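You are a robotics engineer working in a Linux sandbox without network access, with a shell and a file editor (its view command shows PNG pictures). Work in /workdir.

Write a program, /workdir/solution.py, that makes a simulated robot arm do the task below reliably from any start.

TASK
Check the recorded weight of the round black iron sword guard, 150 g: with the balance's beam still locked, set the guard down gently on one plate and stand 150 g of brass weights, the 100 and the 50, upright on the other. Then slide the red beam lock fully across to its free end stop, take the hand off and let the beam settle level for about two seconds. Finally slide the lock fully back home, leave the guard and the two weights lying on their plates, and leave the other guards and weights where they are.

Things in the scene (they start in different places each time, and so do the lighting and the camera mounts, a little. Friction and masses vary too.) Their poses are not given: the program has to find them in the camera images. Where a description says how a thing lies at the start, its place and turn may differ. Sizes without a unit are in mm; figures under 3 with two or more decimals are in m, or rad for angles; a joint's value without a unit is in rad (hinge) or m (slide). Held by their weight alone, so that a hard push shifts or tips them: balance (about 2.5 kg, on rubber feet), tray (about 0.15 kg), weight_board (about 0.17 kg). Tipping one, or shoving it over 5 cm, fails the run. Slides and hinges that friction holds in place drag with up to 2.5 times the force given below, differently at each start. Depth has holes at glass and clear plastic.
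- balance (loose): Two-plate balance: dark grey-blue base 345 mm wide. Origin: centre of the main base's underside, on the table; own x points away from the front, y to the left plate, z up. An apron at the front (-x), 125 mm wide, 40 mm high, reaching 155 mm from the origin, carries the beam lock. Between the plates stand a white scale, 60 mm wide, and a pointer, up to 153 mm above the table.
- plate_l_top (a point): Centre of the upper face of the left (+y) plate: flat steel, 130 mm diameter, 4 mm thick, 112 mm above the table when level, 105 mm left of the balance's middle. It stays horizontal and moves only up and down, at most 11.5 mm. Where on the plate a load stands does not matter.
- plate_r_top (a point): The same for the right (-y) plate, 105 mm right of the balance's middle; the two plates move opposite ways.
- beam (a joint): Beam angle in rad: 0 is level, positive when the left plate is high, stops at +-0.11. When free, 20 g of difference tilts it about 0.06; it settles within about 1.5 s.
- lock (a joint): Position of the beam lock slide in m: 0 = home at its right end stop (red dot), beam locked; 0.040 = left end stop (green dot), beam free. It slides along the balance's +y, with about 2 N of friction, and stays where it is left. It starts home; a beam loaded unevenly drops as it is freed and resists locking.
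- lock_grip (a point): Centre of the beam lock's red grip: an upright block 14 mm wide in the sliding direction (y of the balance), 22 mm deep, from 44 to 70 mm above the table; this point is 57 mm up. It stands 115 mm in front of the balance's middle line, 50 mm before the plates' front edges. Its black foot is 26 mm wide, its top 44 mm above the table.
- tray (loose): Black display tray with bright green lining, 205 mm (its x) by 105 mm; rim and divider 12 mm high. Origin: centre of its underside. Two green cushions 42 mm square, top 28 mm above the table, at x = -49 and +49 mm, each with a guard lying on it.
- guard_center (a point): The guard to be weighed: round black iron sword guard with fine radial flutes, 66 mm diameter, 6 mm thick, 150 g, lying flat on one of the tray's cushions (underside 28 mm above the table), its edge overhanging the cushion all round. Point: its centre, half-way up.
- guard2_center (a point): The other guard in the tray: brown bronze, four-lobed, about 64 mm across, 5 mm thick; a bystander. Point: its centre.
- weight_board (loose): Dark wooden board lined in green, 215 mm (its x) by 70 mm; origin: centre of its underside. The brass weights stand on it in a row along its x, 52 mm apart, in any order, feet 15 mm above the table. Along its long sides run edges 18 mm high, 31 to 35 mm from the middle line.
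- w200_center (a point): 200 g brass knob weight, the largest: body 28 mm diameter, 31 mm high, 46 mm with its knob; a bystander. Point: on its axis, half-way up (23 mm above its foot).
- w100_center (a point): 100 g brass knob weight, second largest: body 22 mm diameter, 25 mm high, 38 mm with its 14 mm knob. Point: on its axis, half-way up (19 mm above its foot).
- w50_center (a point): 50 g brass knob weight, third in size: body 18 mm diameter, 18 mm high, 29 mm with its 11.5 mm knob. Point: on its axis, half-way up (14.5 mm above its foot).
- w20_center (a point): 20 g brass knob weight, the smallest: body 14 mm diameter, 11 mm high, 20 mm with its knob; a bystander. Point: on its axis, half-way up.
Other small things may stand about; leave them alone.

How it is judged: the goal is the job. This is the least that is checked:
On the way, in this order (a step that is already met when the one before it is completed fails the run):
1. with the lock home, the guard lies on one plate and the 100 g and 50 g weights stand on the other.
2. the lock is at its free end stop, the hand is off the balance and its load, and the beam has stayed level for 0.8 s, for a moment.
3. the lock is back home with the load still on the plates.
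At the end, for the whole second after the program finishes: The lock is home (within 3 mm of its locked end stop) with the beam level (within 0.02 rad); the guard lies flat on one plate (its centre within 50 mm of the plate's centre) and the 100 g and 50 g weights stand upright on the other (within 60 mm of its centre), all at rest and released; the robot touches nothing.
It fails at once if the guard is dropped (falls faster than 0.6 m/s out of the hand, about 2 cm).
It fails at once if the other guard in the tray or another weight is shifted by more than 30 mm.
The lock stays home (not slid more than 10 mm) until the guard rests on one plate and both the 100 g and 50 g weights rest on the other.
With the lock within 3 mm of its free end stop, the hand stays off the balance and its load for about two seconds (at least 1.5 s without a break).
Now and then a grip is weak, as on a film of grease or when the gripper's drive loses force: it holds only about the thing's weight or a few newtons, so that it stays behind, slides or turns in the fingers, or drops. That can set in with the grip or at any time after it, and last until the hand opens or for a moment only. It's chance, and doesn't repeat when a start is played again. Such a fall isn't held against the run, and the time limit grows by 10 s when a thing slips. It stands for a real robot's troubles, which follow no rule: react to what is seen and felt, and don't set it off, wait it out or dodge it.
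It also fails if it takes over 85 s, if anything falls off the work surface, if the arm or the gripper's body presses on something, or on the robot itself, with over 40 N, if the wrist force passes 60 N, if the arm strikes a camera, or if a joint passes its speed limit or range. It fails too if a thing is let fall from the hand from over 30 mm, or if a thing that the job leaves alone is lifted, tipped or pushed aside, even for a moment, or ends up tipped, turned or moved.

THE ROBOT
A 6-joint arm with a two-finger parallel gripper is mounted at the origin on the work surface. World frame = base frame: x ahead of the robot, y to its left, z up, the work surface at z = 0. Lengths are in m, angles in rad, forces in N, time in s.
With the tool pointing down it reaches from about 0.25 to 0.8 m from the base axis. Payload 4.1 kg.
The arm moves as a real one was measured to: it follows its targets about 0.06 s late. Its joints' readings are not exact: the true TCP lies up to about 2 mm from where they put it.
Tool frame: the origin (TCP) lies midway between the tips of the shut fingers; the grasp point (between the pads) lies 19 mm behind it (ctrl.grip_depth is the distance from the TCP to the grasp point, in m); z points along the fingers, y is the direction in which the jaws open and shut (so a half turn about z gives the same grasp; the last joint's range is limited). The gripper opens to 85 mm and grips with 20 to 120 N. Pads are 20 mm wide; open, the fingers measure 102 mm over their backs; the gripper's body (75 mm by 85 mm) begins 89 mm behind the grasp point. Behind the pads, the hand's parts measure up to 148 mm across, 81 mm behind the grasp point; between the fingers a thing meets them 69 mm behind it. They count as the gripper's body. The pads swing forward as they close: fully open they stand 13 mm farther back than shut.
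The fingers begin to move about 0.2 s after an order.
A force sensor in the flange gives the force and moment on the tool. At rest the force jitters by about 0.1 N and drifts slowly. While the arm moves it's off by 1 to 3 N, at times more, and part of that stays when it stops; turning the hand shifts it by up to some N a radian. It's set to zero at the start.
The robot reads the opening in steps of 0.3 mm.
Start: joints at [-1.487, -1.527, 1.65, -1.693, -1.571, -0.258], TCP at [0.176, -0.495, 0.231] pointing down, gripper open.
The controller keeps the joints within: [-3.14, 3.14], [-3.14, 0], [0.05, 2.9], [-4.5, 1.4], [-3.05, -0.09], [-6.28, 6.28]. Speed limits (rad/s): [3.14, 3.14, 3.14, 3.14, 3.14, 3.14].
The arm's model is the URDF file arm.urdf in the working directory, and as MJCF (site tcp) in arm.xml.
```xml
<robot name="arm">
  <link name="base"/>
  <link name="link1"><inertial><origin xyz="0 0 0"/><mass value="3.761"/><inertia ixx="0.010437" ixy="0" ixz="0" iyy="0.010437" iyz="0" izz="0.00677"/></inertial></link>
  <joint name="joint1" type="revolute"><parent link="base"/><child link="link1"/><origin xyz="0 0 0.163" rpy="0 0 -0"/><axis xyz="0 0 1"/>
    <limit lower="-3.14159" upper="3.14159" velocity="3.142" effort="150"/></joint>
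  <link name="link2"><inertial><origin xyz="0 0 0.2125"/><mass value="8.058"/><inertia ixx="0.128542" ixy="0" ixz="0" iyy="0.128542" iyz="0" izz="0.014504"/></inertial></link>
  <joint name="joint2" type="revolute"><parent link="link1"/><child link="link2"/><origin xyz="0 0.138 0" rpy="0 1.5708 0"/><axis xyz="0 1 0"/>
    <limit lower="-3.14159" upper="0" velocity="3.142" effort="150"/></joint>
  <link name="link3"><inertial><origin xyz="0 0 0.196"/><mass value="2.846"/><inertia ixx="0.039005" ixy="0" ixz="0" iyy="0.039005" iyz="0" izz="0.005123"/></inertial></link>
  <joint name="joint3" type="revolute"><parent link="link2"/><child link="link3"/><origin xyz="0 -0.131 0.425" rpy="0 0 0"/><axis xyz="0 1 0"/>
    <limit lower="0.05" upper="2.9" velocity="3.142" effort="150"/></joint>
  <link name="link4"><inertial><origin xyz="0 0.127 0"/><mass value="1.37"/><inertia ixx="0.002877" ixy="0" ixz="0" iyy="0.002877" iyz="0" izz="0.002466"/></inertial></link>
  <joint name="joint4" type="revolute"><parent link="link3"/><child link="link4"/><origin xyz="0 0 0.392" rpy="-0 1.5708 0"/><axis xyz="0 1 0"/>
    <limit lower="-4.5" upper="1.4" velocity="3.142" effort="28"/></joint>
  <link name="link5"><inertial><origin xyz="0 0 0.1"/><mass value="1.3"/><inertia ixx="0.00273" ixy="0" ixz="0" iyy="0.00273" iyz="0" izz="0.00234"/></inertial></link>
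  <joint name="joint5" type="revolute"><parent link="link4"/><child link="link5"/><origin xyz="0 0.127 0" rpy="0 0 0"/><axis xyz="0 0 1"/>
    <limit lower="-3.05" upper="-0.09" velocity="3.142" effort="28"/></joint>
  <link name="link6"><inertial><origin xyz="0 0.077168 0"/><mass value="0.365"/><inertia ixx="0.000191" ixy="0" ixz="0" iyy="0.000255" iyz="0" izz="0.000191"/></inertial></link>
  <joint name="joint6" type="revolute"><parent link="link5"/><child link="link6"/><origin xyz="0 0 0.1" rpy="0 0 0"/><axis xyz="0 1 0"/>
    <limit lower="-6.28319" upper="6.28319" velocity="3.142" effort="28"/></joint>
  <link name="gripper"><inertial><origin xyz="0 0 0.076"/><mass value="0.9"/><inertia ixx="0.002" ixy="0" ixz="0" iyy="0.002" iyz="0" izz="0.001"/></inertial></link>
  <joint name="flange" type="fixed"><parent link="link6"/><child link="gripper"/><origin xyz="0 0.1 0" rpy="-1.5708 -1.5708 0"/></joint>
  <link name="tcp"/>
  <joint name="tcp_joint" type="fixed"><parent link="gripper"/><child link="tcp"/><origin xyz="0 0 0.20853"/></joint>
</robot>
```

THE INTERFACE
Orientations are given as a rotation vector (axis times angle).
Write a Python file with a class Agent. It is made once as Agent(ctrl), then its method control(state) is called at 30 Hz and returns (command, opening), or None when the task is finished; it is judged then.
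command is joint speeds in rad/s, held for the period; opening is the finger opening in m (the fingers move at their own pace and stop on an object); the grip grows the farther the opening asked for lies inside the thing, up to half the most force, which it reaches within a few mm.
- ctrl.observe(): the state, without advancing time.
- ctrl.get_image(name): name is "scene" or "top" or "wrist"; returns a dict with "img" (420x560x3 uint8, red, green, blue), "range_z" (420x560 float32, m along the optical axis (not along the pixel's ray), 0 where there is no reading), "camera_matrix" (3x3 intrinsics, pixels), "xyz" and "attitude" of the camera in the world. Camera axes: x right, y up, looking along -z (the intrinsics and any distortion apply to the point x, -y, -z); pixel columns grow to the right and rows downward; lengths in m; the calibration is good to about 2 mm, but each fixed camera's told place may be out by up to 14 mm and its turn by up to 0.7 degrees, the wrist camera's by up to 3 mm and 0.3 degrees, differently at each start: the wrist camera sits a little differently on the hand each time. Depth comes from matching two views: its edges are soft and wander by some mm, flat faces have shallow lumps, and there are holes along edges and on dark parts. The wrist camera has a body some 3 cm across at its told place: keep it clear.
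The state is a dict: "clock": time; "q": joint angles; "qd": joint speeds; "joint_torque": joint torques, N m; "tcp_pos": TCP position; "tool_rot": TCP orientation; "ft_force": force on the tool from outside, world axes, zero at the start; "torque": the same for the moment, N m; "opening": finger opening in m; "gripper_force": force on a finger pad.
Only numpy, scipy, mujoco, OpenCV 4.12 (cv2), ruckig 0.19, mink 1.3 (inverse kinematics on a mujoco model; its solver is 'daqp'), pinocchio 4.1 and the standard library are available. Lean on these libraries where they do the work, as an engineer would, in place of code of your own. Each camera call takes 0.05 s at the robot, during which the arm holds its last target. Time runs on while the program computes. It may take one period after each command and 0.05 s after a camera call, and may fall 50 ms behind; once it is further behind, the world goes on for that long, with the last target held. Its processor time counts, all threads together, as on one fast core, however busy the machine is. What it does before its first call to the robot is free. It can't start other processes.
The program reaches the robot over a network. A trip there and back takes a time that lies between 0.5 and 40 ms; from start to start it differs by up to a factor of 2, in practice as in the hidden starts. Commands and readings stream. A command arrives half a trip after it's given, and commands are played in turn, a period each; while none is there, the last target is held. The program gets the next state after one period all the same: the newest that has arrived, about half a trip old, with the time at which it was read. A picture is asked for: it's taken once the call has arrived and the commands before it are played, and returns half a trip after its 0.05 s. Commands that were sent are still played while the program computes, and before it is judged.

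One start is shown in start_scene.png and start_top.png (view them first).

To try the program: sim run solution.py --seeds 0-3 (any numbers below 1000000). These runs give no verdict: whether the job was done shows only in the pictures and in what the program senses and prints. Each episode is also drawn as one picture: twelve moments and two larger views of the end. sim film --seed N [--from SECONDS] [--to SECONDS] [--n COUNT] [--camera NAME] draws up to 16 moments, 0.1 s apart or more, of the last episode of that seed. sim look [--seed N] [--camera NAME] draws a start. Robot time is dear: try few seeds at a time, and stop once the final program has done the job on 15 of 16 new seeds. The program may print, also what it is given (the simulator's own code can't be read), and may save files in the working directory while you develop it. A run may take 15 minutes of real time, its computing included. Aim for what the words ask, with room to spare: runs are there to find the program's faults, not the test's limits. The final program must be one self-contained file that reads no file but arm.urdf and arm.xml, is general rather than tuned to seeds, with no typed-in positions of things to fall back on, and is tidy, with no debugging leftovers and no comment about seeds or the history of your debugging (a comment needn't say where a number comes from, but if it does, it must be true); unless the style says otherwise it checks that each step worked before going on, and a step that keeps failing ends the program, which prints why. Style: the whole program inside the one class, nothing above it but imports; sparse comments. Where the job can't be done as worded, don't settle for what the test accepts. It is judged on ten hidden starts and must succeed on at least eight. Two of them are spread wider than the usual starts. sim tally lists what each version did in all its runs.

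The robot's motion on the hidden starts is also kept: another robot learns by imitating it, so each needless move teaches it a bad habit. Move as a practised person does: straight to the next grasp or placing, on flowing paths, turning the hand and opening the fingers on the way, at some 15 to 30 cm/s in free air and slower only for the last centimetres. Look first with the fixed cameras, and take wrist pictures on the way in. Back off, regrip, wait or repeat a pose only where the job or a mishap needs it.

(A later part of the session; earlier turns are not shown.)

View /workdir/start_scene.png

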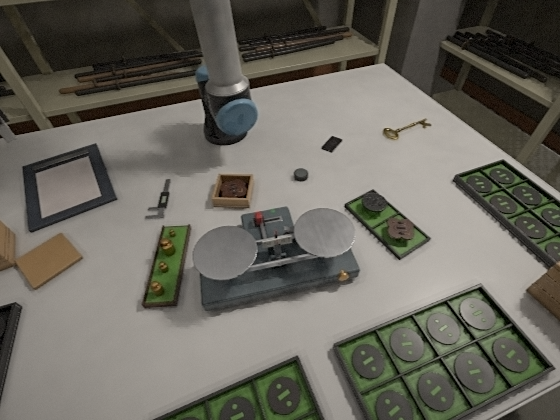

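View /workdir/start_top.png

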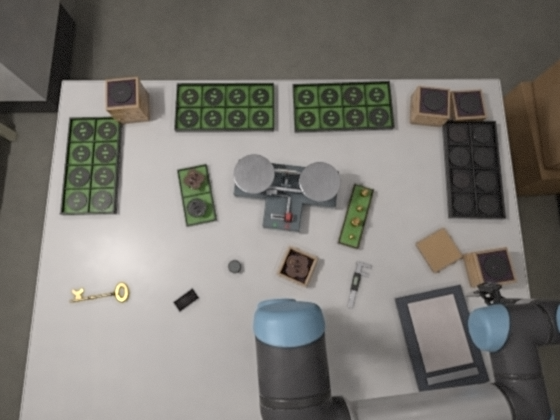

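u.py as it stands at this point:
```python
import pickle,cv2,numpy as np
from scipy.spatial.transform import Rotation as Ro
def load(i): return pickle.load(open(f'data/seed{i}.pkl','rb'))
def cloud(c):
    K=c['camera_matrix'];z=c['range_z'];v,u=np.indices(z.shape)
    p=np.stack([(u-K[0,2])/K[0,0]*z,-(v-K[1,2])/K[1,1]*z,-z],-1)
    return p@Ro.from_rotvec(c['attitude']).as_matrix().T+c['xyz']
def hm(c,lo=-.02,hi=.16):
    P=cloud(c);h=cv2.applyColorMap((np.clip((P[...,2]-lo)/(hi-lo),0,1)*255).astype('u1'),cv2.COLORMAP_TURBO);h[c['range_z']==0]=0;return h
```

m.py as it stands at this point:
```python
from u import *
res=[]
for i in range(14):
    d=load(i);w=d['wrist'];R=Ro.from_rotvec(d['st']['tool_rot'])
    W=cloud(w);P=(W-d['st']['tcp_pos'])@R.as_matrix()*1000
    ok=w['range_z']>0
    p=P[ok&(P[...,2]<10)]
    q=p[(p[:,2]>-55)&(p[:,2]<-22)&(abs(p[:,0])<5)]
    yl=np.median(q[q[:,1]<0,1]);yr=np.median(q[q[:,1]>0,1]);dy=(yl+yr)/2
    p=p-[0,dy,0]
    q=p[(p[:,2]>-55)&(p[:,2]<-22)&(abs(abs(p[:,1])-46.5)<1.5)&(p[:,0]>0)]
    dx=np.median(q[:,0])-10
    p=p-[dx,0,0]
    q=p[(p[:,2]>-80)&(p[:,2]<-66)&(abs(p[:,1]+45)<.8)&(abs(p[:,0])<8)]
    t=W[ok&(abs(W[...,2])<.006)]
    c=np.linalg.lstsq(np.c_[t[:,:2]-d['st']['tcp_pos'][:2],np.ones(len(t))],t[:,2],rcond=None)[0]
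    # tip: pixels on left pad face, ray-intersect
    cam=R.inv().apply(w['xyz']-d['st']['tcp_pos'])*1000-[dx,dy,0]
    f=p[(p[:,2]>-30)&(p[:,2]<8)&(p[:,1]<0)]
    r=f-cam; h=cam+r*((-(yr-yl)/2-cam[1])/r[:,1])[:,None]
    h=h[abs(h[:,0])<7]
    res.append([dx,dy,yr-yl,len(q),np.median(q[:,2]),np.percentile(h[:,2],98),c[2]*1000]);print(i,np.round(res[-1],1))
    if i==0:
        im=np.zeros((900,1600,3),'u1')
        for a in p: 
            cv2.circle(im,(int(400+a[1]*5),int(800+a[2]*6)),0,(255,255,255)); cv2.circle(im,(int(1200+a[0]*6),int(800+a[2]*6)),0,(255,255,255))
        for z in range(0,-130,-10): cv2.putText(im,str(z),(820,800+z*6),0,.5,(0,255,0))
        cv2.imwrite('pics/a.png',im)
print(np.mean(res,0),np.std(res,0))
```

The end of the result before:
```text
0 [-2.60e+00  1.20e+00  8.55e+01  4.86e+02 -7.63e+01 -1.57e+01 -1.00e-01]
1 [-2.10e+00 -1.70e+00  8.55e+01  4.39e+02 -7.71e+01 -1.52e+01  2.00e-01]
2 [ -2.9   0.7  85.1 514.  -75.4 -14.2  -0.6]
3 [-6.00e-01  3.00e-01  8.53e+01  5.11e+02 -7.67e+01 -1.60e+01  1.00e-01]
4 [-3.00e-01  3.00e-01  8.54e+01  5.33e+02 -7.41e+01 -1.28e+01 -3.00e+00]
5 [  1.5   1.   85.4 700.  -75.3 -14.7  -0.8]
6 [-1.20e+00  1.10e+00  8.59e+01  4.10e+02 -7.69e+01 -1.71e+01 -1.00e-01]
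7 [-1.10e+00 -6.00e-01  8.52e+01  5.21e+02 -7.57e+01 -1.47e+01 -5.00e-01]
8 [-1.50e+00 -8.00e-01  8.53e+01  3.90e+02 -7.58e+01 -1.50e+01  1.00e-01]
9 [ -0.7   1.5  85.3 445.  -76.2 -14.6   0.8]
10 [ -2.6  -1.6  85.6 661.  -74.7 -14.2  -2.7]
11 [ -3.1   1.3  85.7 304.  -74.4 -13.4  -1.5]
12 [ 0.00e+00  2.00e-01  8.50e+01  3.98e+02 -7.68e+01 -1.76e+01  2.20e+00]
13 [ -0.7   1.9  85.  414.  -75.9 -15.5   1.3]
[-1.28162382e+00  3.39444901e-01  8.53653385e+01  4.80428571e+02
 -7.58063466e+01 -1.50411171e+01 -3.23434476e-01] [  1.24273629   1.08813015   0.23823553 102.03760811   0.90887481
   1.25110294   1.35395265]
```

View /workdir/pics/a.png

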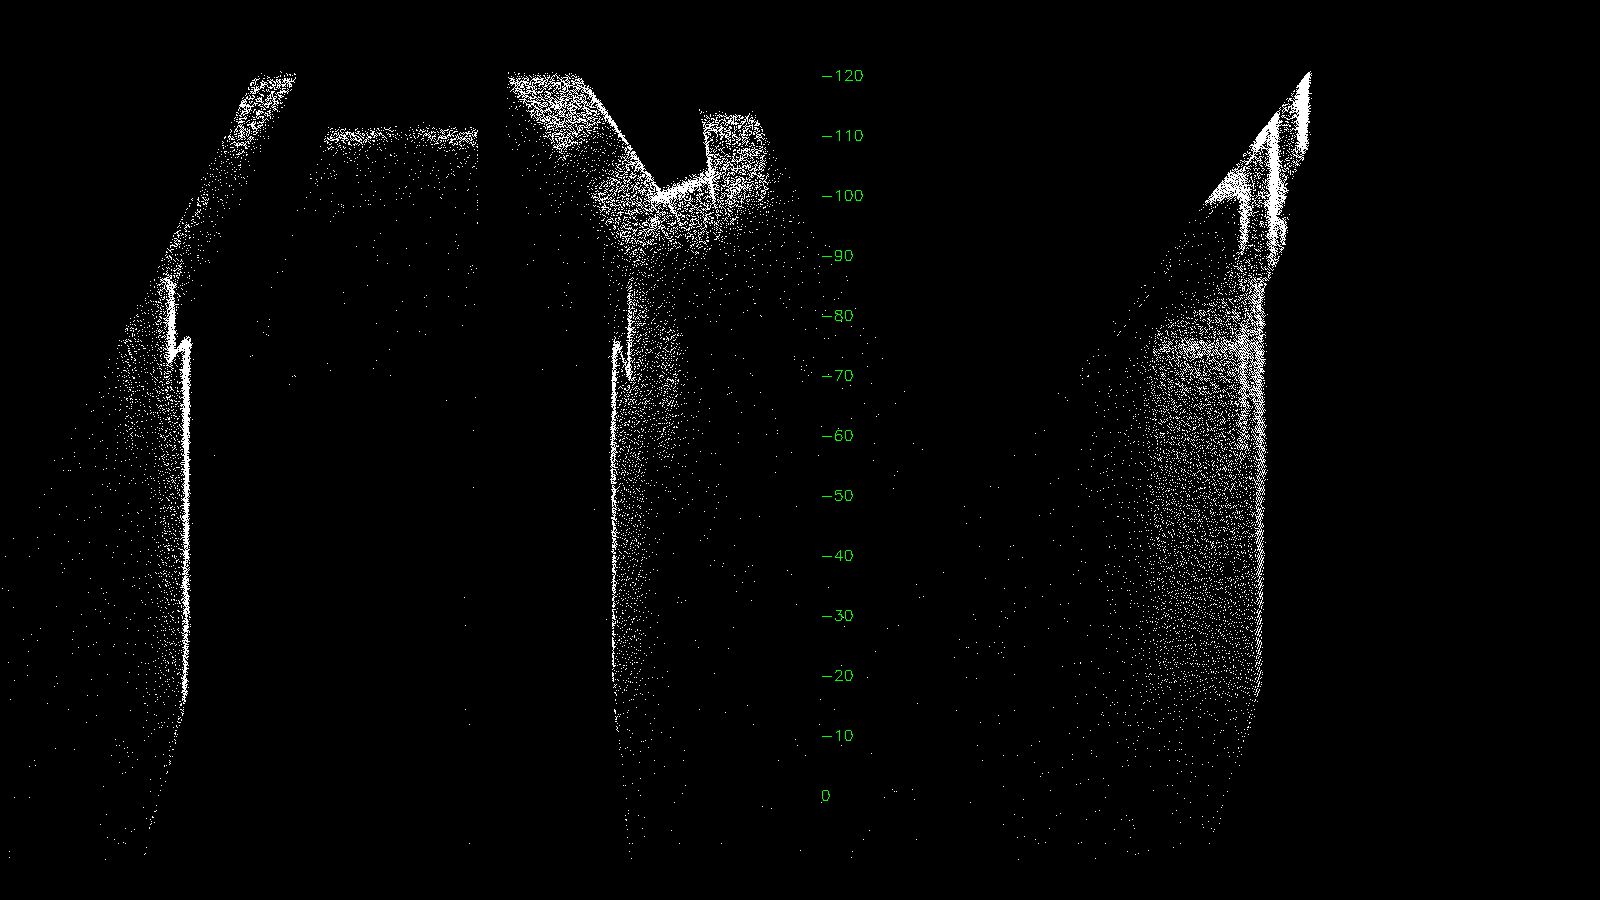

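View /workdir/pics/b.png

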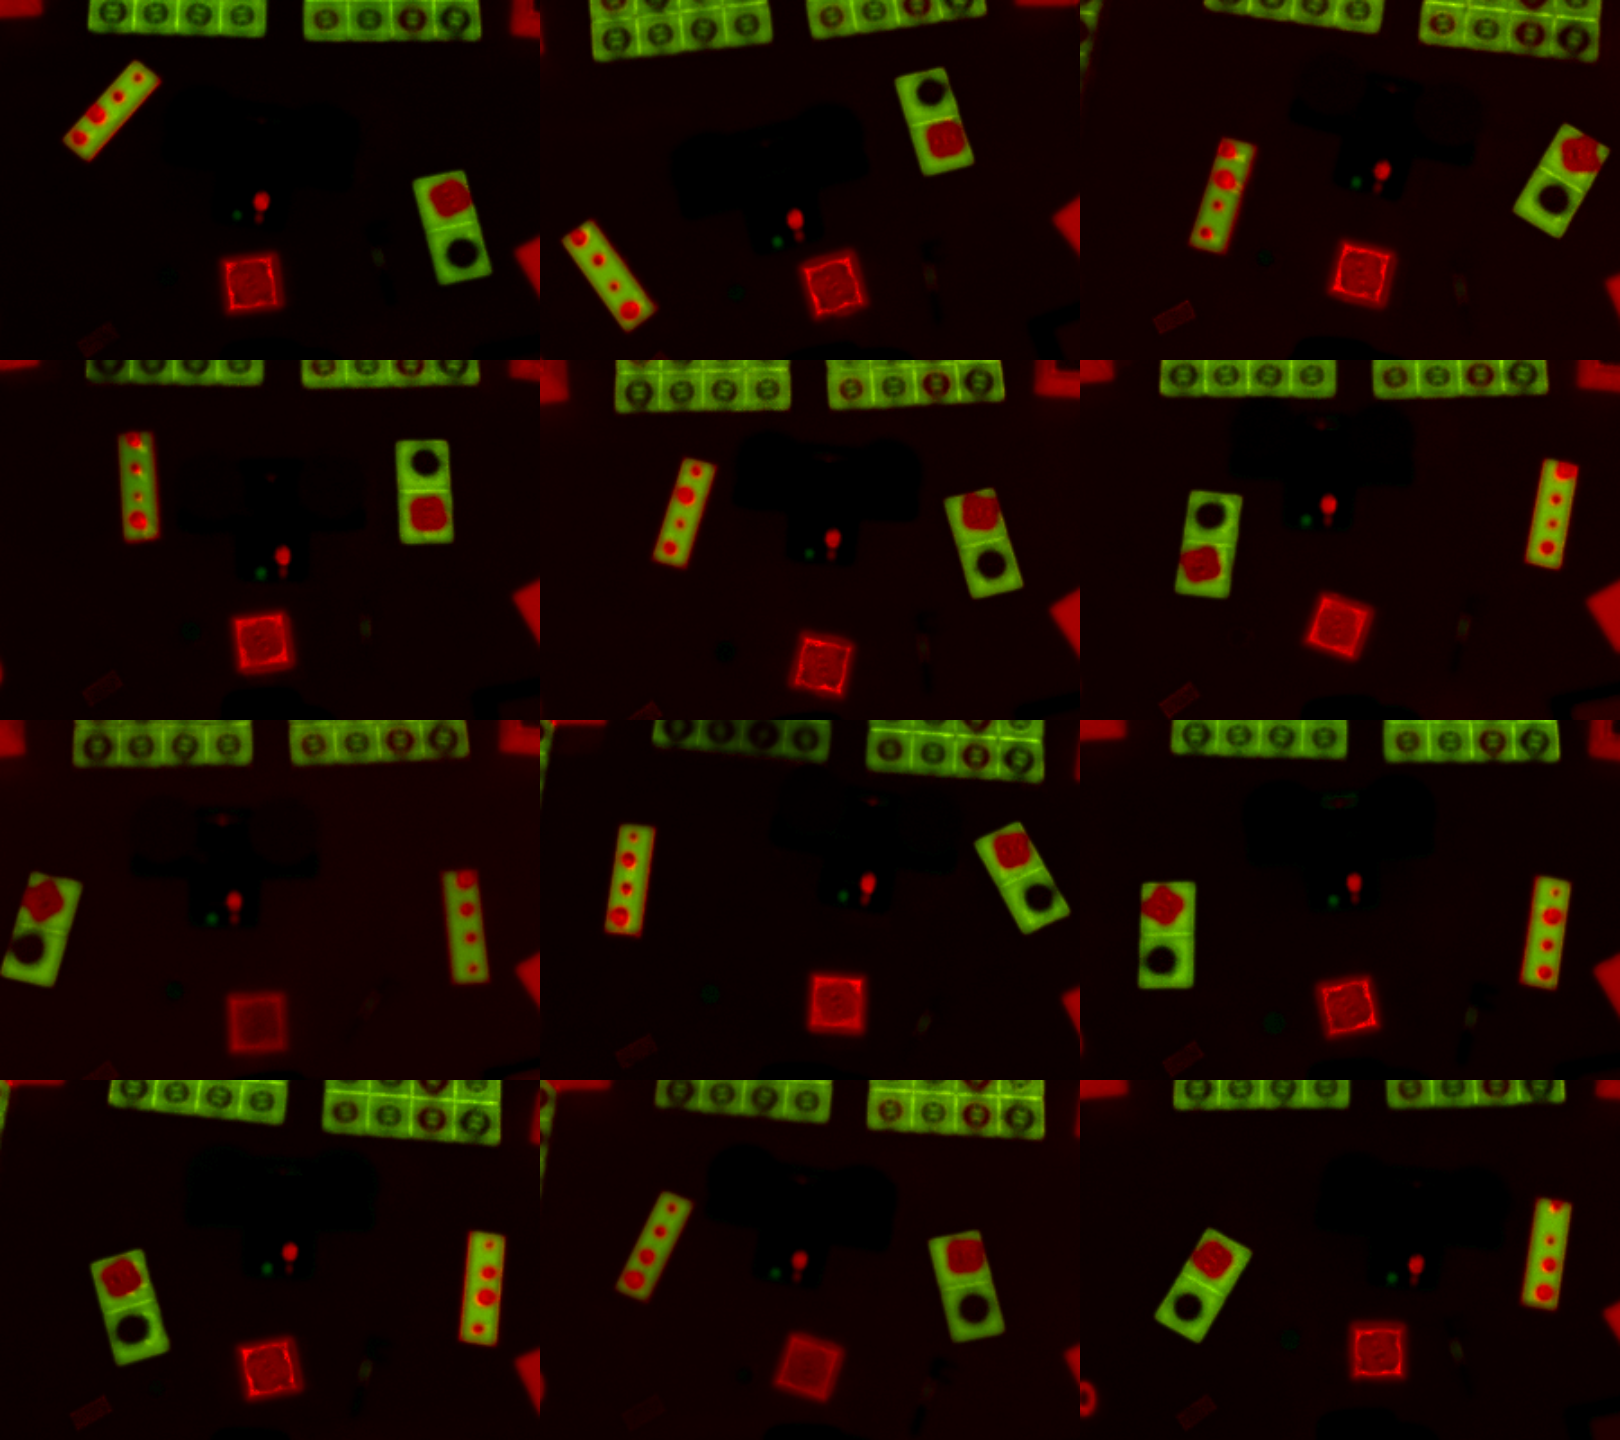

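```bash
cd /workdir; cat > solution.py <<'E'
from types import SimpleNamespace

import cv2
import mink
import mujoco
import numpy as np
import ruckig
from scipy import ndimage
from scipy.spatial.transform import Rotation


class Agent:
    DT = 1 / 30
    UP = np.array([0.0, 0.0, 1.0])
    CRUISE, CREEP, LOOK_SPEED = 0.30, 0.008, 0.07
    PLATE_Z, PLATE_R, SCALE_Z, BOARD_Z, GUARD_Z = 0.112, 0.065, 0.153, 0.015, 0.028
    LOCK_TOP, LOCK_WIDTH, LOCK_TRAVEL = 0.070, 0.014, 0.040
    # Body diameter, body height, full height.
    SIZES = {"guard": (0.066, 0.006, 0.006), "200 g": (0.028, 0.031, 0.046), "100 g": (0.022, 0.025, 0.038),
             "50 g": (0.018, 0.018, 0.029), "20 g": (0.014, 0.011, 0.020)}
    WEIGHTS = ("200 g", "100 g", "50 g", "20 g")

    def __init__(self, ctrl):
        self.ctrl = ctrl
        model = mujoco.MjModel.from_xml_path("arm.xml")
        self.arm = mink.Configuration(model)
        self.ik_task = mink.FrameTask("tcp", "site", position_cost=1.0, orientation_cost=0.3)
        self.ik_limits = [mink.ConfigurationLimit(model)]
        self.fixes = {}
        self.job = None

    def control(self, state):
        self.state = state
        self.job = self.job or self.run()
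        try:
            return next(self.job)
        except StopIteration:
            return None
        except RuntimeError as trouble:
            print("Stopped:", trouble)
            return None

    # ---- the job ----

    def run(self):
        self.q = np.array(self.state["q"])
        self.arm.update(self.q)
        pose = self.arm.get_transform_frame_to_world("tcp", "site")
        self.pos, self.rot = pose.translation().copy(), pose.rotation().as_matrix()
        self.speed, self.opening = 0.0, 0.085
        self.calibrate_wrist()
        self.survey()
        order = ["guard", "100 g", "50 g"]
        if self.distance(self.things["guard"], self.pos) > self.distance(self.things["100 g"], self.pos):
            order = order[1:] + order[:1]
        for name in order:
            yield from self.load(name)
        yield from self.weigh()

    def load(self, name):
        yield from self.pick(name)
        yield from self.place(name)

    def pick(self, name):
        width, body, height = self.SIZES[name]
        opening = min(width + 0.020, 0.085)
        tip = 0.0 if name == "guard" else 0.005
        self.hold = tip - self.pad_setback(width)
        yaw = self.balance_yaw if name == "guard" else self.board_yaw
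        goal = self.things[name] + self.hold * self.UP
        rot = self.clearest([self.down(yaw + a) for a in np.radians([0, 15, -15, 30, -30, 45, -45, 60, -60, 90, -90])],
                            goal, opening, name)
        path = self.arc(goal, opening, 0.045)
        rest = yield from self.lead_in(path, rot, 0.095, opening)
        view = self.look("wrist")
        found = self.see_guard(view, self.things[name]) if name == "guard" else self.see_weight(view, name, self.things[name])
        if found is None:
            raise RuntimeError(f"cannot see the {name}")
        self.register(found - self.things[name])
        self.things[name] = found
        yield from self.follow(self.bend(rest, found + self.hold * self.UP), slow_end=0.05)
        self.opening = width - 0.005
        for _ in range(40):
            yield from self.step()
            if self.state["gripper_force"] > 15:
                break
        yield from self.wait(0.07)
        del self.things[name]

    def place(self, name):
        width, body, height = self.SIZES[name]
        spot = self.plates[self.guard_side if name == "guard" else 1 - self.guard_side].copy()
        if name != "guard":
            spot += self.rot[:, 0] * (0.022 if name == "100 g" else -0.022)
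        goal = spot + (self.hold + 0.003) * self.UP
        path = self.arc(goal, width, 0.02)
        rest = yield from self.lead_in(path, self.rot, 0.05, slow_start=0.05)
        view = self.look("wrist")
        yield from self.follow(rest, slow_end=0.03, end_speed=self.CREEP)
        yield from self.feel(-self.UP, 0.010, 2.5)
        self.opening = min(width + 0.018, 0.085)
        while self.state["opening"] < width + 0.007:
            yield from self.step()
        view = self.look("wrist")
        self.things[name] = spot

    def weigh(self):
        rot = self.down(self.balance_yaw)
        across = np.cross(self.UP, rot[:, 0])
        gap = 0.028
        goal = self.lock - 0.018 * self.UP
        rest = yield from self.lead_in(self.arc(goal, gap, 0.03), rot, 0.075, gap)
        self.lock = self.see_lock(self.look("wrist"), self.lock)
        yield from self.follow(self.bend(rest, self.lock - 0.018 * self.UP), slow_end=0.06)
        for sign in (1, -1):
            way = sign * across
            slack = (gap - self.LOCK_WIDTH) / 2
            yield from self.follow(self.line(self.pos, self.pos + way * (slack + self.LOCK_TRAVEL - 0.003)),
                                   cruise=0.06, end_speed=self.CREEP)
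            yield from self.feel(way, 0.010, 4.0)
            back = self.pos - way * slack
            yield from self.follow(self.curve(self.pos, back, back, back + 0.05 * self.UP))
            yield from self.wait(1.7 if sign > 0 else 0.1)
            lock = self.see_lock(self.look("wrist"), self.lock + way * self.LOCK_TRAVEL)
            print("lock moved", (lock - self.lock) @ across)
            self.lock = lock
            if sign > 0:
                yield from self.follow(self.line(self.pos, self.lock - 0.018 * self.UP), slow_end=0.06)

    # ---- motion ----

    def step(self, pos=None, rot=None):
        self.pos = self.pos if pos is None else pos
        self.rot = self.rot if rot is None else rot
        self.ik_task.set_target(mink.SE3.from_rotation_and_translation(mink.SO3.from_matrix(self.rot), self.pos))
        self.arm.update(self.q)
        for _ in range(2):
            move = mink.solve_ik(self.arm, [self.ik_task], 1.0, "daqp", damping=1e-8, limits=self.ik_limits)
            self.arm.integrate_inplace(move, 1.0)
        rates = (self.arm.q - self.q) / self.DT
        rates /= max(1.0, np.abs(rates).max() / 2.5)
        self.q = self.q + rates * self.DT
        yield rates, self.opening

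    def wait(self, seconds):
        self.speed = 0.0
        for _ in range(round(seconds / self.DT)):
            yield from self.step()

    def follow(self, path, rot=None, opening=None, cruise=CRUISE, slow_start=None, slow_end=None, end_speed=0.0):
        s = self.lengths(path)
        if s[-1] < 1e-4:
            return
        dense = np.linspace(0, s[-1], max(int(s[-1] / 0.001), 8))
        path, s, ds = np.column_stack([np.interp(dense, s, c) for c in path.T]), dense, dense[1]
        start = self.rot
        turn = Rotation.from_matrix((start if rot is None else rot) @ start.T).as_rotvec()
        # The hand turns and the fingers move only once it has risen clear.
        aside = np.linalg.norm(path[:, :2] - path[0, :2], axis=1) > 0.002
        free = s[np.argmax(aside)]
        share = self.ease((s - free) / max(s[-1] - free, 1e-6))
        bow = np.linalg.norm(np.gradient(np.gradient(path, ds, axis=0), ds, axis=0), axis=1)
        limit = np.minimum(cruise, np.sqrt(1.5 / (ndimage.uniform_filter1d(bow, 9) + 1e-6)))
        limit = np.minimum(limit, 1.5 / (np.linalg.norm(turn) * np.gradient(share, ds) + 1e-6))
        if slow_start:
            limit[s < 0.004] = np.minimum(limit[s < 0.004], slow_start)
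        if slow_end:
            limit[s > s[-1] - 0.004] = np.minimum(limit[s > s[-1] - 0.004], slow_end)
        ramp = 2 * 0.9 * s
        limit = np.sqrt(np.minimum(np.minimum.accumulate(limit ** 2 - ramp) + ramp,
                                   np.minimum.accumulate((limit ** 2 + ramp)[::-1])[::-1] - ramp))
        # Ruckig paces the time it would take at the speed limit, which smooths the start and the stop.
        clock = np.r_[0, np.cumsum(2 * ds / (limit[1:] + limit[:-1]))]
        pace, plan = ruckig.InputParameter(1), ruckig.Trajectory(1)
        pace.current_position, pace.target_position = [0.0], [clock[-1]]
        pace.current_velocity = [min(self.speed / limit[0], 1.0)]
        pace.target_velocity = [min(end_speed / limit[-1], 1.0)]
        pace.max_velocity, pace.max_acceleration, pace.max_jerk = [1.0], [6.0], [80.0]
        ruckig.Ruckig(1).calculate(pace, plan)
        count = max(round(plan.duration / self.DT), 1)
        for k in range(1, count + 1):
            at = plan.at_time(plan.duration * k / count)[0][0]
            pos = np.array([np.interp(at, clock, c) for c in path.T])
            part = np.interp(at, clock, share)
            if opening is not None and part > 0:
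                self.opening = opening
            self.speed = np.linalg.norm(pos - self.pos) / self.DT
            yield from self.step(pos, Rotation.from_rotvec(turn * part).as_matrix() @ start)
        self.speed = end_speed

    def lead_in(self, path, rot, short, opening=None, **pace):
        """Follow the path up to the place for a wrist picture, and return the rest of it."""
        s = self.lengths(path)
        cut = min(np.searchsorted(s, s[-1] - short), len(path) - 2)
        yield from self.follow(path[:cut + 1], rot, opening, end_speed=self.LOOK_SPEED, **pace)
        return path[cut:]

    def feel(self, way, reach, force):
        """Creep on until something pushes back; return whether it did."""
        rest = self.state["ft_force"] @ way
        for _ in range(round(reach / self.CREEP / self.DT)):
            yield from self.step(self.pos + way * self.CREEP * self.DT)
            if rest - self.state["ft_force"] @ way > force:
                self.speed = 0.0
                yield from self.step(self.pos - way * self.CREEP * 0.1)
                return True
        self.speed = 0.0
        return False

    def arc(self, goal, width, drop):
        """The lowest rounded path to the goal that clears everything and ends straight down."""
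        ground = self.obstacles()
        ground = ground[self.distance(ground, (goal + self.pos) / 2) < self.distance(goal, self.pos) / 2 + 0.08]

        def floor(points):
            near = np.hypot(*(points[:, None, k] - ground[:, k] for k in (0, 1))) < width / 2 + 0.025
            return (near * ground[:, 2]).max(axis=1, initial=0.0) + 0.018

        track = self.curve(self.pos, self.pos, goal, goal)
        lowest = floor(track[::4])
        first, last = self.pos.copy(), goal.copy()
        first[2], last[2] = max(first[2], lowest[0]), max(goal[2] + drop, lowest[-1])
        for top in max(first[2], last[2] + 0.03) + np.arange(0, 0.3, 0.01):
            if first[2] > self.pos[2] and top < first[2] + 0.02:
                continue
            bow = self.curve(first, np.r_[first[:2], top], np.r_[last[:2], top], last)
            if np.all(bow[::4, 2] >= lowest - 0.005):
                break
        return np.vstack([self.line(self.pos, first)[:-1], bow, self.line(last, goal)[1:]])

    def bend(self, path, goal):
        s = self.lengths(path)
        return path + np.outer(self.ease(s / (0.55 * s[-1])), goal - path[-1])

    def obstacles(self, skip=None):
        points = [self.ground]
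        ring = np.array([[np.cos(a), np.sin(a), 0] for a in np.linspace(0, 2 * np.pi, 12, endpoint=False)])
        for name, foot in self.things.items():
            if name != skip:
                points.append(foot + ring * self.SIZES[name][0] / 2 + self.SIZES[name][2] * self.UP)
        return np.vstack(points)

    def clearance(self, pos, rot, opening, skip):
        points = self.obstacles(skip)
        points = points[(self.distance(points, pos) < 0.3) & (points[:, 2] > pos[2] + 0.008)]
        x, y, z = ((points - pos) @ rot).T
        wide = np.interp(-z, [0.06, 0.085], [opening / 2 + 0.010, 0.074])
        deep = np.interp(-z, [0.06, 0.085, 0.10, 0.108, 0.16, 0.17], [0.011, 0.02, 0.02, 0.04, 0.04, 0.09])
        return np.max([np.abs(x) - deep, np.abs(y) - wide, z], axis=0).min(initial=1.0)

    def clearest(self, rots, pos, opening, skip):
        gaps = []
        for rot in rots:
            gaps.append(self.clearance(pos, rot, opening, skip))
            if gaps[-1] > 0.010:
                break
        return rots[int(np.argmax(gaps))]

    # ---- seeing ----

    def look(self, camera):
        shot = self.ctrl.get_image(camera)
        depth, k = shot["range_z"], shot["camera_matrix"]
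        axes, origin = Rotation.from_rotvec(shot["attitude"]).as_matrix(), np.array(shot["xyz"])
        if camera in self.fixes:
            turn, shift = self.fixes[camera]
            axes, origin = axes @ turn, origin + axes @ shift
        rays = np.empty(depth.shape + (3,), np.float32)
        rays[..., 0] = (np.arange(depth.shape[1]) - k[0, 2]) / k[0, 0]
        rays[..., 1] = (k[1, 2] - np.arange(depth.shape[0]))[:, None] / k[1, 1]
        rays[..., 2] = -1
        rays = cv2.transform(rays, axes)
        points = rays * depth[..., None] + origin.astype(np.float32)
        points[depth <= 0] = np.nan
        r, g, b = cv2.split(cv2.blur(shot["img"], (2, 2) if camera == "wrist" else (1, 1)).astype(np.float32))
        return SimpleNamespace(points=points, z=points[..., 2], rays=rays, origin=origin, axes=axes, light=g,
                               pixel=(depth / k[0, 0]) ** 2, green=(g - np.maximum(r, b)) / (g + 10),
                               warm=(r - b) / (r + 10), red=(r - g) / (r + 10))

    def calibrate_wrist(self):
        """Find the wrist camera's offset from where it sees the open pads."""
        view = self.look("wrist")
        p = (view.points[view.z > self.pos[2] - 0.01] - self.pos) @ self.rot
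        pads = p[np.abs(p[:, 2] + 0.04) < 0.017]
        inner = pads[np.abs(pads[:, 0]) < 0.005, 1]
        y = (np.median(inner[inner < 0]) + np.median(inner[inner > 0])) / 2
        x = np.median(pads[(np.abs(np.abs(pads[:, 1] - y) - 0.0465) < 0.0015) & (pads[:, 0] > 0), 0]) - 0.010
        heel = (np.abs(p[:, 2] + 0.073) < 0.007) & (np.abs(p[:, 1] - y + 0.045) < 0.0008) & (np.abs(p[:, 0] - x) < 0.008)
        error = np.clip(np.nan_to_num([x, y, np.median(p[heel, 2]) + 0.0758]), -0.004, 0.004)
        self.fixes["wrist"] = np.eye(3), -view.axes.T @ self.rot @ error

    def level(self, camera):
        """Take a fixed camera's picture, corrected so that the table lies at z = 0."""
        view = self.look(camera)
        p = view.points[::5, ::5].reshape(-1, 3)
        p = p[np.abs(p[:, 2]) < 0.04]
        rows, plane = np.c_[p[:, :2], np.ones(len(p))], np.array([0, 0, np.median(p[:, 2])])
        for band in (0.015, 0.008, 0.005, 0.004):
            on = np.abs(p[:, 2] - rows @ plane) < band
            plane = np.linalg.lstsq(rows[on], p[on, 2], rcond=None)[0]
        turn = Rotation.from_rotvec([-plane[1], plane[0], 0]).as_matrix()
        shift = -self.UP * (plane @ np.r_[view.origin[:2], 1])
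        view.points = cv2.transform(view.points, np.c_[turn, view.origin + shift - turn @ view.origin])
        view.z = view.points[..., 2]
        self.fixes[camera] = view.axes.T @ turn @ view.axes, view.axes.T @ shift
        return view

    def blobs(self, view, mask, least, close=3, trim=1):
        mask = cv2.morphologyEx(mask.astype(np.uint8), cv2.MORPH_CLOSE, np.ones((close, close), np.uint8))
        mask = cv2.morphologyEx(mask, cv2.MORPH_OPEN, np.ones((trim, trim), np.uint8))
        count, labels, stats, _ = cv2.connectedComponentsWithStats(mask)
        for k in range(1, count):
            left, top, w, h, size = stats[k]
            if size < least:
                continue
            rows, cols = np.nonzero(labels[top:top + h, left:left + w] == k)
            rows, cols = rows + top, cols + left
            good = np.isfinite(view.z[rows, cols])
            if good.sum() >= least / 2:
                at = rows[good], cols[good]
                yield SimpleNamespace(at=at, points=view.points[at], area=np.median(view.pixel[at]) * size,
                                      centre=view.points[at].mean(axis=0).astype(float))

    def survey(self):
        view = self.level("top")
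        self.things, self.registered = {}, False
        self.survey_balance(view)
        self.survey_guards(view)
        self.survey_weights(view)
        self.guard_side = int(np.argmin(self.distance(self.plates, self.things["guard"])
                                        - self.distance(self.plates, self.things["100 g"])))
        arm = cv2.dilate((view.z > 0.19).astype(np.uint8), np.ones((9, 9), np.uint8)) > 0
        points = view.points[(view.z > 0.010) & ~arm].astype(float)
        for name, foot in self.things.items():
            points = points[self.distance(points, foot) > self.SIZES[name][0] / 2 + 0.008]
        points = points[np.argsort(-points[:, 2])]
        cells = np.round(points[:, :2] / 0.007) @ [1, 1000]
        scale = self.plates.mean(axis=0) + np.outer(np.linspace(-0.15, 0.15, 7), self.plates[0] - self.plates[1])
        scale[:, 2] = self.SCALE_Z
        self.ground = np.vstack([points[np.unique(cells, return_index=True)[1]], scale])

    def survey_balance(self, view):
        discs = [b for b in self.blobs(view, np.abs(view.z - self.PLATE_Z) < 0.009, 300, 3, 9) if 0.007 < b.area < 0.017]
        reds = [b.centre for b in self.blobs(view, (view.red > 0.25) & (np.abs(view.z - 0.062) < 0.016), 5)]
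        best = 0.035
        for left in discs:
            for right in discs:
                span = self.distance(left.centre, right.centre)
                if abs(span - 0.21) > 0.025:
                    continue
                across = np.r_[(left.centre - right.centre)[:2] / span, 0]
                ahead, middle = np.cross(across, self.UP), (left.centre + right.centre) / 2
                for red in reds:
                    miss = self.distance(red, middle - 0.115 * ahead - 0.020 * across)
                    if miss < best:
                        best, self.balance_yaw = miss, np.arctan2(ahead[1], ahead[0])
                        self.plates = np.r_[middle[:2], self.PLATE_Z] + np.outer([0.105, -0.105], across)
                        self.lock = np.r_[red[:2], self.LOCK_TOP]
        if best == 0.035:
            raise RuntimeError("cannot find the balance")

    def survey_guards(self, view):
        lining = view.points[view.green > 0.08]
        guards = []
        for b in self.blobs(view, np.abs(view.z - 0.034) < 0.009, 100, 5, 7):
            if 0.0018 < b.area < 0.005 and np.sum(self.distance(lining, b.centre) < 0.05) > 80:
                guards.append((np.median(view.red[b.at]), b.centre))
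        pairs = [(a[0] - b[0], a[1]) for a in guards for b in guards if abs(self.distance(a[1], b[1]) - 0.098) < 0.02]
        if not pairs:
            raise RuntimeError("cannot find the guards' tray")
        self.things["guard"] = np.r_[min(pairs, key=lambda pair: pair[0])[1][:2], self.GUARD_Z]

    def survey_weights(self, view):
        boards = []
        for b in self.blobs(view, (view.green > 0.06) & (view.z < 0.07), 300, 5):
            centre, sides, angle = cv2.minAreaRect(b.points[:, :2].copy())
            miss = abs(max(sides) - 0.212) + 3 * abs(min(sides) - 0.060)
            boards.append((miss, np.r_[centre, self.BOARD_Z], np.radians(angle + 90 * (sides[1] > sides[0]))))
        miss, centre, yaw = min(boards, key=lambda board: board[0], default=(1, 0, 0))
        if miss > 0.08:
            raise RuntimeError("cannot find the weights' board")
        self.board_yaw = self.balance_yaw + (yaw - self.balance_yaw + np.pi / 2) % np.pi - np.pi / 2
        feet = centre + np.outer([-0.078, -0.026, 0.026, 0.078], [np.cos(yaw), np.sin(yaw), 0])
        brass = (view.green < 0.03) & (view.warm > 0.15) & (view.z < 0.07)
        points = view.points[brass]
        bulk = [np.sum(points[self.distance(points, foot) < 0.02, 2] - 0.010) for foot in feet]
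        self.things.update(zip(self.WEIGHTS, feet[np.argsort(bulk)[::-1]]))

    def register(self, offset):
        """The first close look tells how far off the top camera's places are."""
        if not self.registered:
            self.registered, offset = True, np.r_[offset[:2], 0]
            self.ground, self.plates, self.lock = self.ground + offset, self.plates + offset, self.lock + offset
            self.things = {name: foot + offset for name, foot in self.things.items()}

    def see_guard(self, view, near):
        mask = (np.abs(view.z - near[2] - 0.006) < 0.007) & (self.distance(view.points, near) < 0.07)
        found = [b for b in self.blobs(view, mask, 500, 5, 5)]
        if not found:
            return None
        b = min(found, key=lambda b: self.distance(b.centre, near))
        centre, radius = cv2.minEnclosingCircle(b.points[:, :2] * 1000)
        print("guard", radius, b.area, np.median(b.points[:, 2]))
        return np.r_[np.array(centre) / 1000, np.median(b.points[:, 2]) - 0.006]

    def see_weight(self, view, name, near):
        mask = (view.z > 0.022) & (view.z < 0.07) & (view.warm > 0.15) & (self.distance(view.points, near) < 0.045)
        found = [b for b in self.blobs(view, mask, 100, 5, 3)]
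        if not found:
            return None
        b = min(found, key=lambda b: self.distance(b.centre, near))
        p = b.points[b.points[:, 2] > self.BOARD_Z + self.SIZES[name][1] - 0.004]
        centre, radius = cv2.minEnclosingCircle(p[:, :2] * 1000)
        floor = np.nanmedian(view.z[(view.green > 0.1) & (self.distance(view.points, near) < 0.04)])
        print(name, radius, np.percentile(p[:, 2], 98), floor)
        return np.r_[np.array(centre) / 1000, self.BOARD_Z]

    def see_lock(self, view, near):
        mask = (view.red > 0.25) & (np.abs(view.z - self.LOCK_TOP) < 0.005) & (self.distance(view.points, near) < 0.06)
        b = max(self.blobs(view, mask, 100), key=lambda b: b.area)
        centre, sides, angle = cv2.minAreaRect(b.points[:, :2] * 1000)
        print("lock", centre, sides, angle, np.degrees(self.balance_yaw), np.median(b.points[:, 2]))
        return np.r_[np.array(centre) / 1000, np.median(b.points[:, 2])]

    # ---- geometry ----

    @staticmethod
    def distance(a, b):
        return np.hypot(a[..., 0] - b[..., 0], a[..., 1] - b[..., 1])

    @staticmethod
    def lengths(path):
        return np.r_[0, np.cumsum(np.linalg.norm(np.diff(path, axis=0), axis=1))]

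    @staticmethod
    def ease(u):
        u = np.clip(u, 0, 1)
        return u * u * (3 - 2 * u)

    @staticmethod
    def line(a, b):
        return np.linspace(a, b, int(np.linalg.norm(b - a) / 0.001) + 2)

    @staticmethod
    def curve(a, b, c, d):
        u = np.linspace(0, 1, 241)[:, None]
        return (1 - u) ** 3 * a + 3 * u * (1 - u) ** 2 * b + 3 * u ** 2 * (1 - u) * c + u ** 3 * d

    @staticmethod
    def down(yaw):
        c, s = np.cos(yaw), np.sin(yaw)
        return np.array([[c, s, 0], [s, -c, 0], [0, 0, -1.0]])

    @staticmethod
    def pad_setback(opening):
        """How far the fingertips stand behind the TCP: they swing on a link."""
        return 0.0572 - np.sqrt(0.0575 ** 2 - (opening / 2 - 0.0055) ** 2)
E
cat > off.py <<'E'
from u import *
import solution,time,sys
class C:
    def __init__(s,d): s.d=d
    def get_image(s,n): return s.d[n]
for i in range(14):
    d=load(i);a=solution.Agent(C(d));t=time.process_time()
    a.control(d['st']);t=time.process_time()-t
    print(i,'%.3f'%t,np.degrees([a.balance_yaw,a.board_yaw]).round(),a.plates.mean(0).round(3),{k:(v[:2]*1000).round().tolist() for k,v in a.things.items()},len(a.ground),a.guard_side)
    mid=a.plates.mean(0);print('    lock',((a.lock-mid)@a.down(a.balance_yaw)*1000).round(1), 'clear',[round(a.clearance(a.things[n]+[0,0,.005],a.down(a.board_yaw),.042,n),3) for n in('100 g','50 g')],round(a.clearance(a.things['guard']-[0,0,.006],a.down(a.balance_yaw),.085,'guard'),3))
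    c=d['top'];im=c['img'][...,::-1].copy();im=cv2.resize(im,None,fx=2,fy=2)
    turn,sh=a.fixes['top'];A=Ro.from_rotvec(c['attitude']).as_matrix();o=c['xyz']+A@sh;A=A@turn;K=c['camera_matrix']
    for k,v in a.things.items():
        p=(v-o)@A;u=(int(2*(K[0,2]-K[0,0]*p[0]/p[2])+1),int(2*(K[1,2]+K[0,0]*p[1]/p[2])+1));cv2.circle(im,u,2,(255,0,0),-1);cv2.putText(im,k[:3],(u[0]+20,u[1]),0,.45,(0,0,255))
    globals().setdefault('rows',[]).append(im[250:600,240:880])
cv2.imwrite('pics/a.png',np.vstack([np.hstack(rows[i*3:i*3+3]) for i in range(4)]))
E
OMP_NUM_THREADS=1 python off.py
```

View /workdir/pics/a.png

```text
0 0.076 [ -8. -38.] [0.574 0.026 0.112] {'guard': [377.0, -338.0], '200 g': [621.0, 328.0], '100 g': [580.0, 360.0], '50 g': [662.0, 296.0], '20 g': [702.0, 264.0]} 9669 1
    lock [-114.3   19.5   42. ] clear [np.float64(0.027), np.float64(0.027)] 0.054
1 0.149 [ 7. 31.] [0.533 0.066 0.112] {'guard': [636.0, -248.0], '200 g': [304.0, 339.0], '100 g': [439.0, 418.0], '50 g': [394.0, 392.0], '20 g': [349.0, 365.0]} 9645 1
    lock [-113.3   20.7   42. ] clear [np.float64(0.032), np.float64(0.03)] 0.058
2 0.145 [-7. -6.] [ 0.629 -0.012  0.112] {'guard': [512.0, -330.0], '200 g': [464.0, 260.0], '100 g': [516.0, 254.0], '50 g': [361.0, 272.0], '20 g': [413.0, 266.0]} 9775 1
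    lock [-114.4   19.8   42. ] clear [np.float64(-0.009), np.float64(0.034)] 0.053
3 0.146 [1. 6.] [0.556 0.004 0.112] {'guard': [627.0, -280.0], '200 g': [504.0, 250.0], '100 g': [659.0, 267.0], '50 g': [607.0, 261.0], '20 g': [556.0, 255.0]} 9514 1
    lock [-112.    20.3   42. ] clear [np.float64(0.032), np.float64(0.019)] 0.05
4 0.159 [ -7. -17.] [ 0.623 -0.036  0.112] {'guard': [454.0, -331.0], '200 g': [606.0, 227.0], '100 g': [507.0, 258.0], '50 g': [656.0, 212.0], '20 g': [557.0, 243.0]} 9297 1
    lock [-114.9   19.6   42. ] clear [np.float64(0.034), np.float64(0.01)] 0.058
5 0.159 [ -4. -13.] [0.668 0.05  0.112] {'guard': [539.0, 260.0], '200 g': [620.0, -406.0], '100 g': [468.0, -372.0], '50 g': [569.0, -395.0], '20 g': [519.0, -383.0]} 9210 0
    lock [-113.3   21.6   42. ] clear [np.float64(0.034), np.float64(0.027)] 0.06
6 0.159 [-2.  1.] [0.614 0.086 0.112] {'guard': [421.0, 440.0], '200 g': [535.0, -351.0], '100 g': [483.0, -352.0], '50 g': [431.0, -354.0], '20 g': [379.0, -355.0]} 10100 0
    lock [-113.9   19.6   42. ] clear [np.float64(0.027), np.float64(0.03)] 0.054
7 0.171 [-4.  2.] [ 0.646 -0.057  0.112] {'guard': [548.0, -385.0], '200 g': [425.0, 369.0], '100 g': [529.0, 372.0], '50 g': [477.0, 370.0], '20 g': [581.0, 373.0]} 9861 1
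    lock [-115.    21.8   42. ] clear [np.float64(0.032), np.float64(0.027)] 0.04
8 0.167 [  5. -10.] [0.635 0.031 0.112] {'guard': [375.0, 348.0], '200 g': [474.0, -369.0], '100 g': [371.0, -350.0], '50 g': [423.0, -359.0], '20 g': [525.0, -378.0]} 9639 0
    lock [-113.8   20.3   42. ] clear [np.float64(0.032), np.float64(0.027)] 0.058
9 0.152 [ 4. -2.] [0.644 0.025 0.112] {'guard': [365.0, 265.0], '200 g': [491.0, -366.0], '100 g': [543.0, -369.0], '50 g': [439.0, -364.0], '20 g': [595.0, -371.0]} 9682 0
    lock [-112.7   22.2   42. ] clear [np.float64(0.027), np.float64(-0.001)] 0.054
10 0.145 [ -6. -18.] [0.612 0.055 0.112] {'guard': [442.0, -274.0], '200 g': [438.0, 347.0], '100 g': [487.0, 331.0], '50 g': [537.0, 316.0], '20 g': [586.0, 300.0]} 9323 1
    lock [-113.9   22.2   42. ] clear [np.float64(0.027), np.float64(0.03)] 0.054
11 0.145 [ -7. -12.] [ 0.575 -0.087  0.112] {'guard': [383.0, 327.0], '200 g': [412.0, -328.0], '100 g': [463.0, -339.0], '50 g': [565.0, -360.0], '20 g': [514.0, -349.0]} 9287 0
    lock [-116.    19.1   42. ] clear [np.float64(0.027), np.float64(0.032)] 0.058
12 0.191 [-6. 25.] [0.633 0.056 0.112] {'guard': [527.0, -196.0], '200 g': [370.0, 394.0], '100 g': [465.0, 438.0], '50 g': [512.0, 460.0], '20 g': [417.0, 416.0]} 9815 1
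    lock [-115.1   20.6   42. ] clear [np.float64(0.032), np.float64(0.03)] 0.033
13 0.139 [-4. -4.] [ 0.611 -0.091  0.112] {'guard': [516.0, -375.0], '200 g': [435.0, 468.0], '100 g': [487.0, 464.0], '50 g': [383.0, 472.0], '20 g': [538.0, 461.0]} 10021 1
    lock [-114.1   22.2   42. ] clear [np.float64(0.027), np.float64(0.027)] 0.055
```

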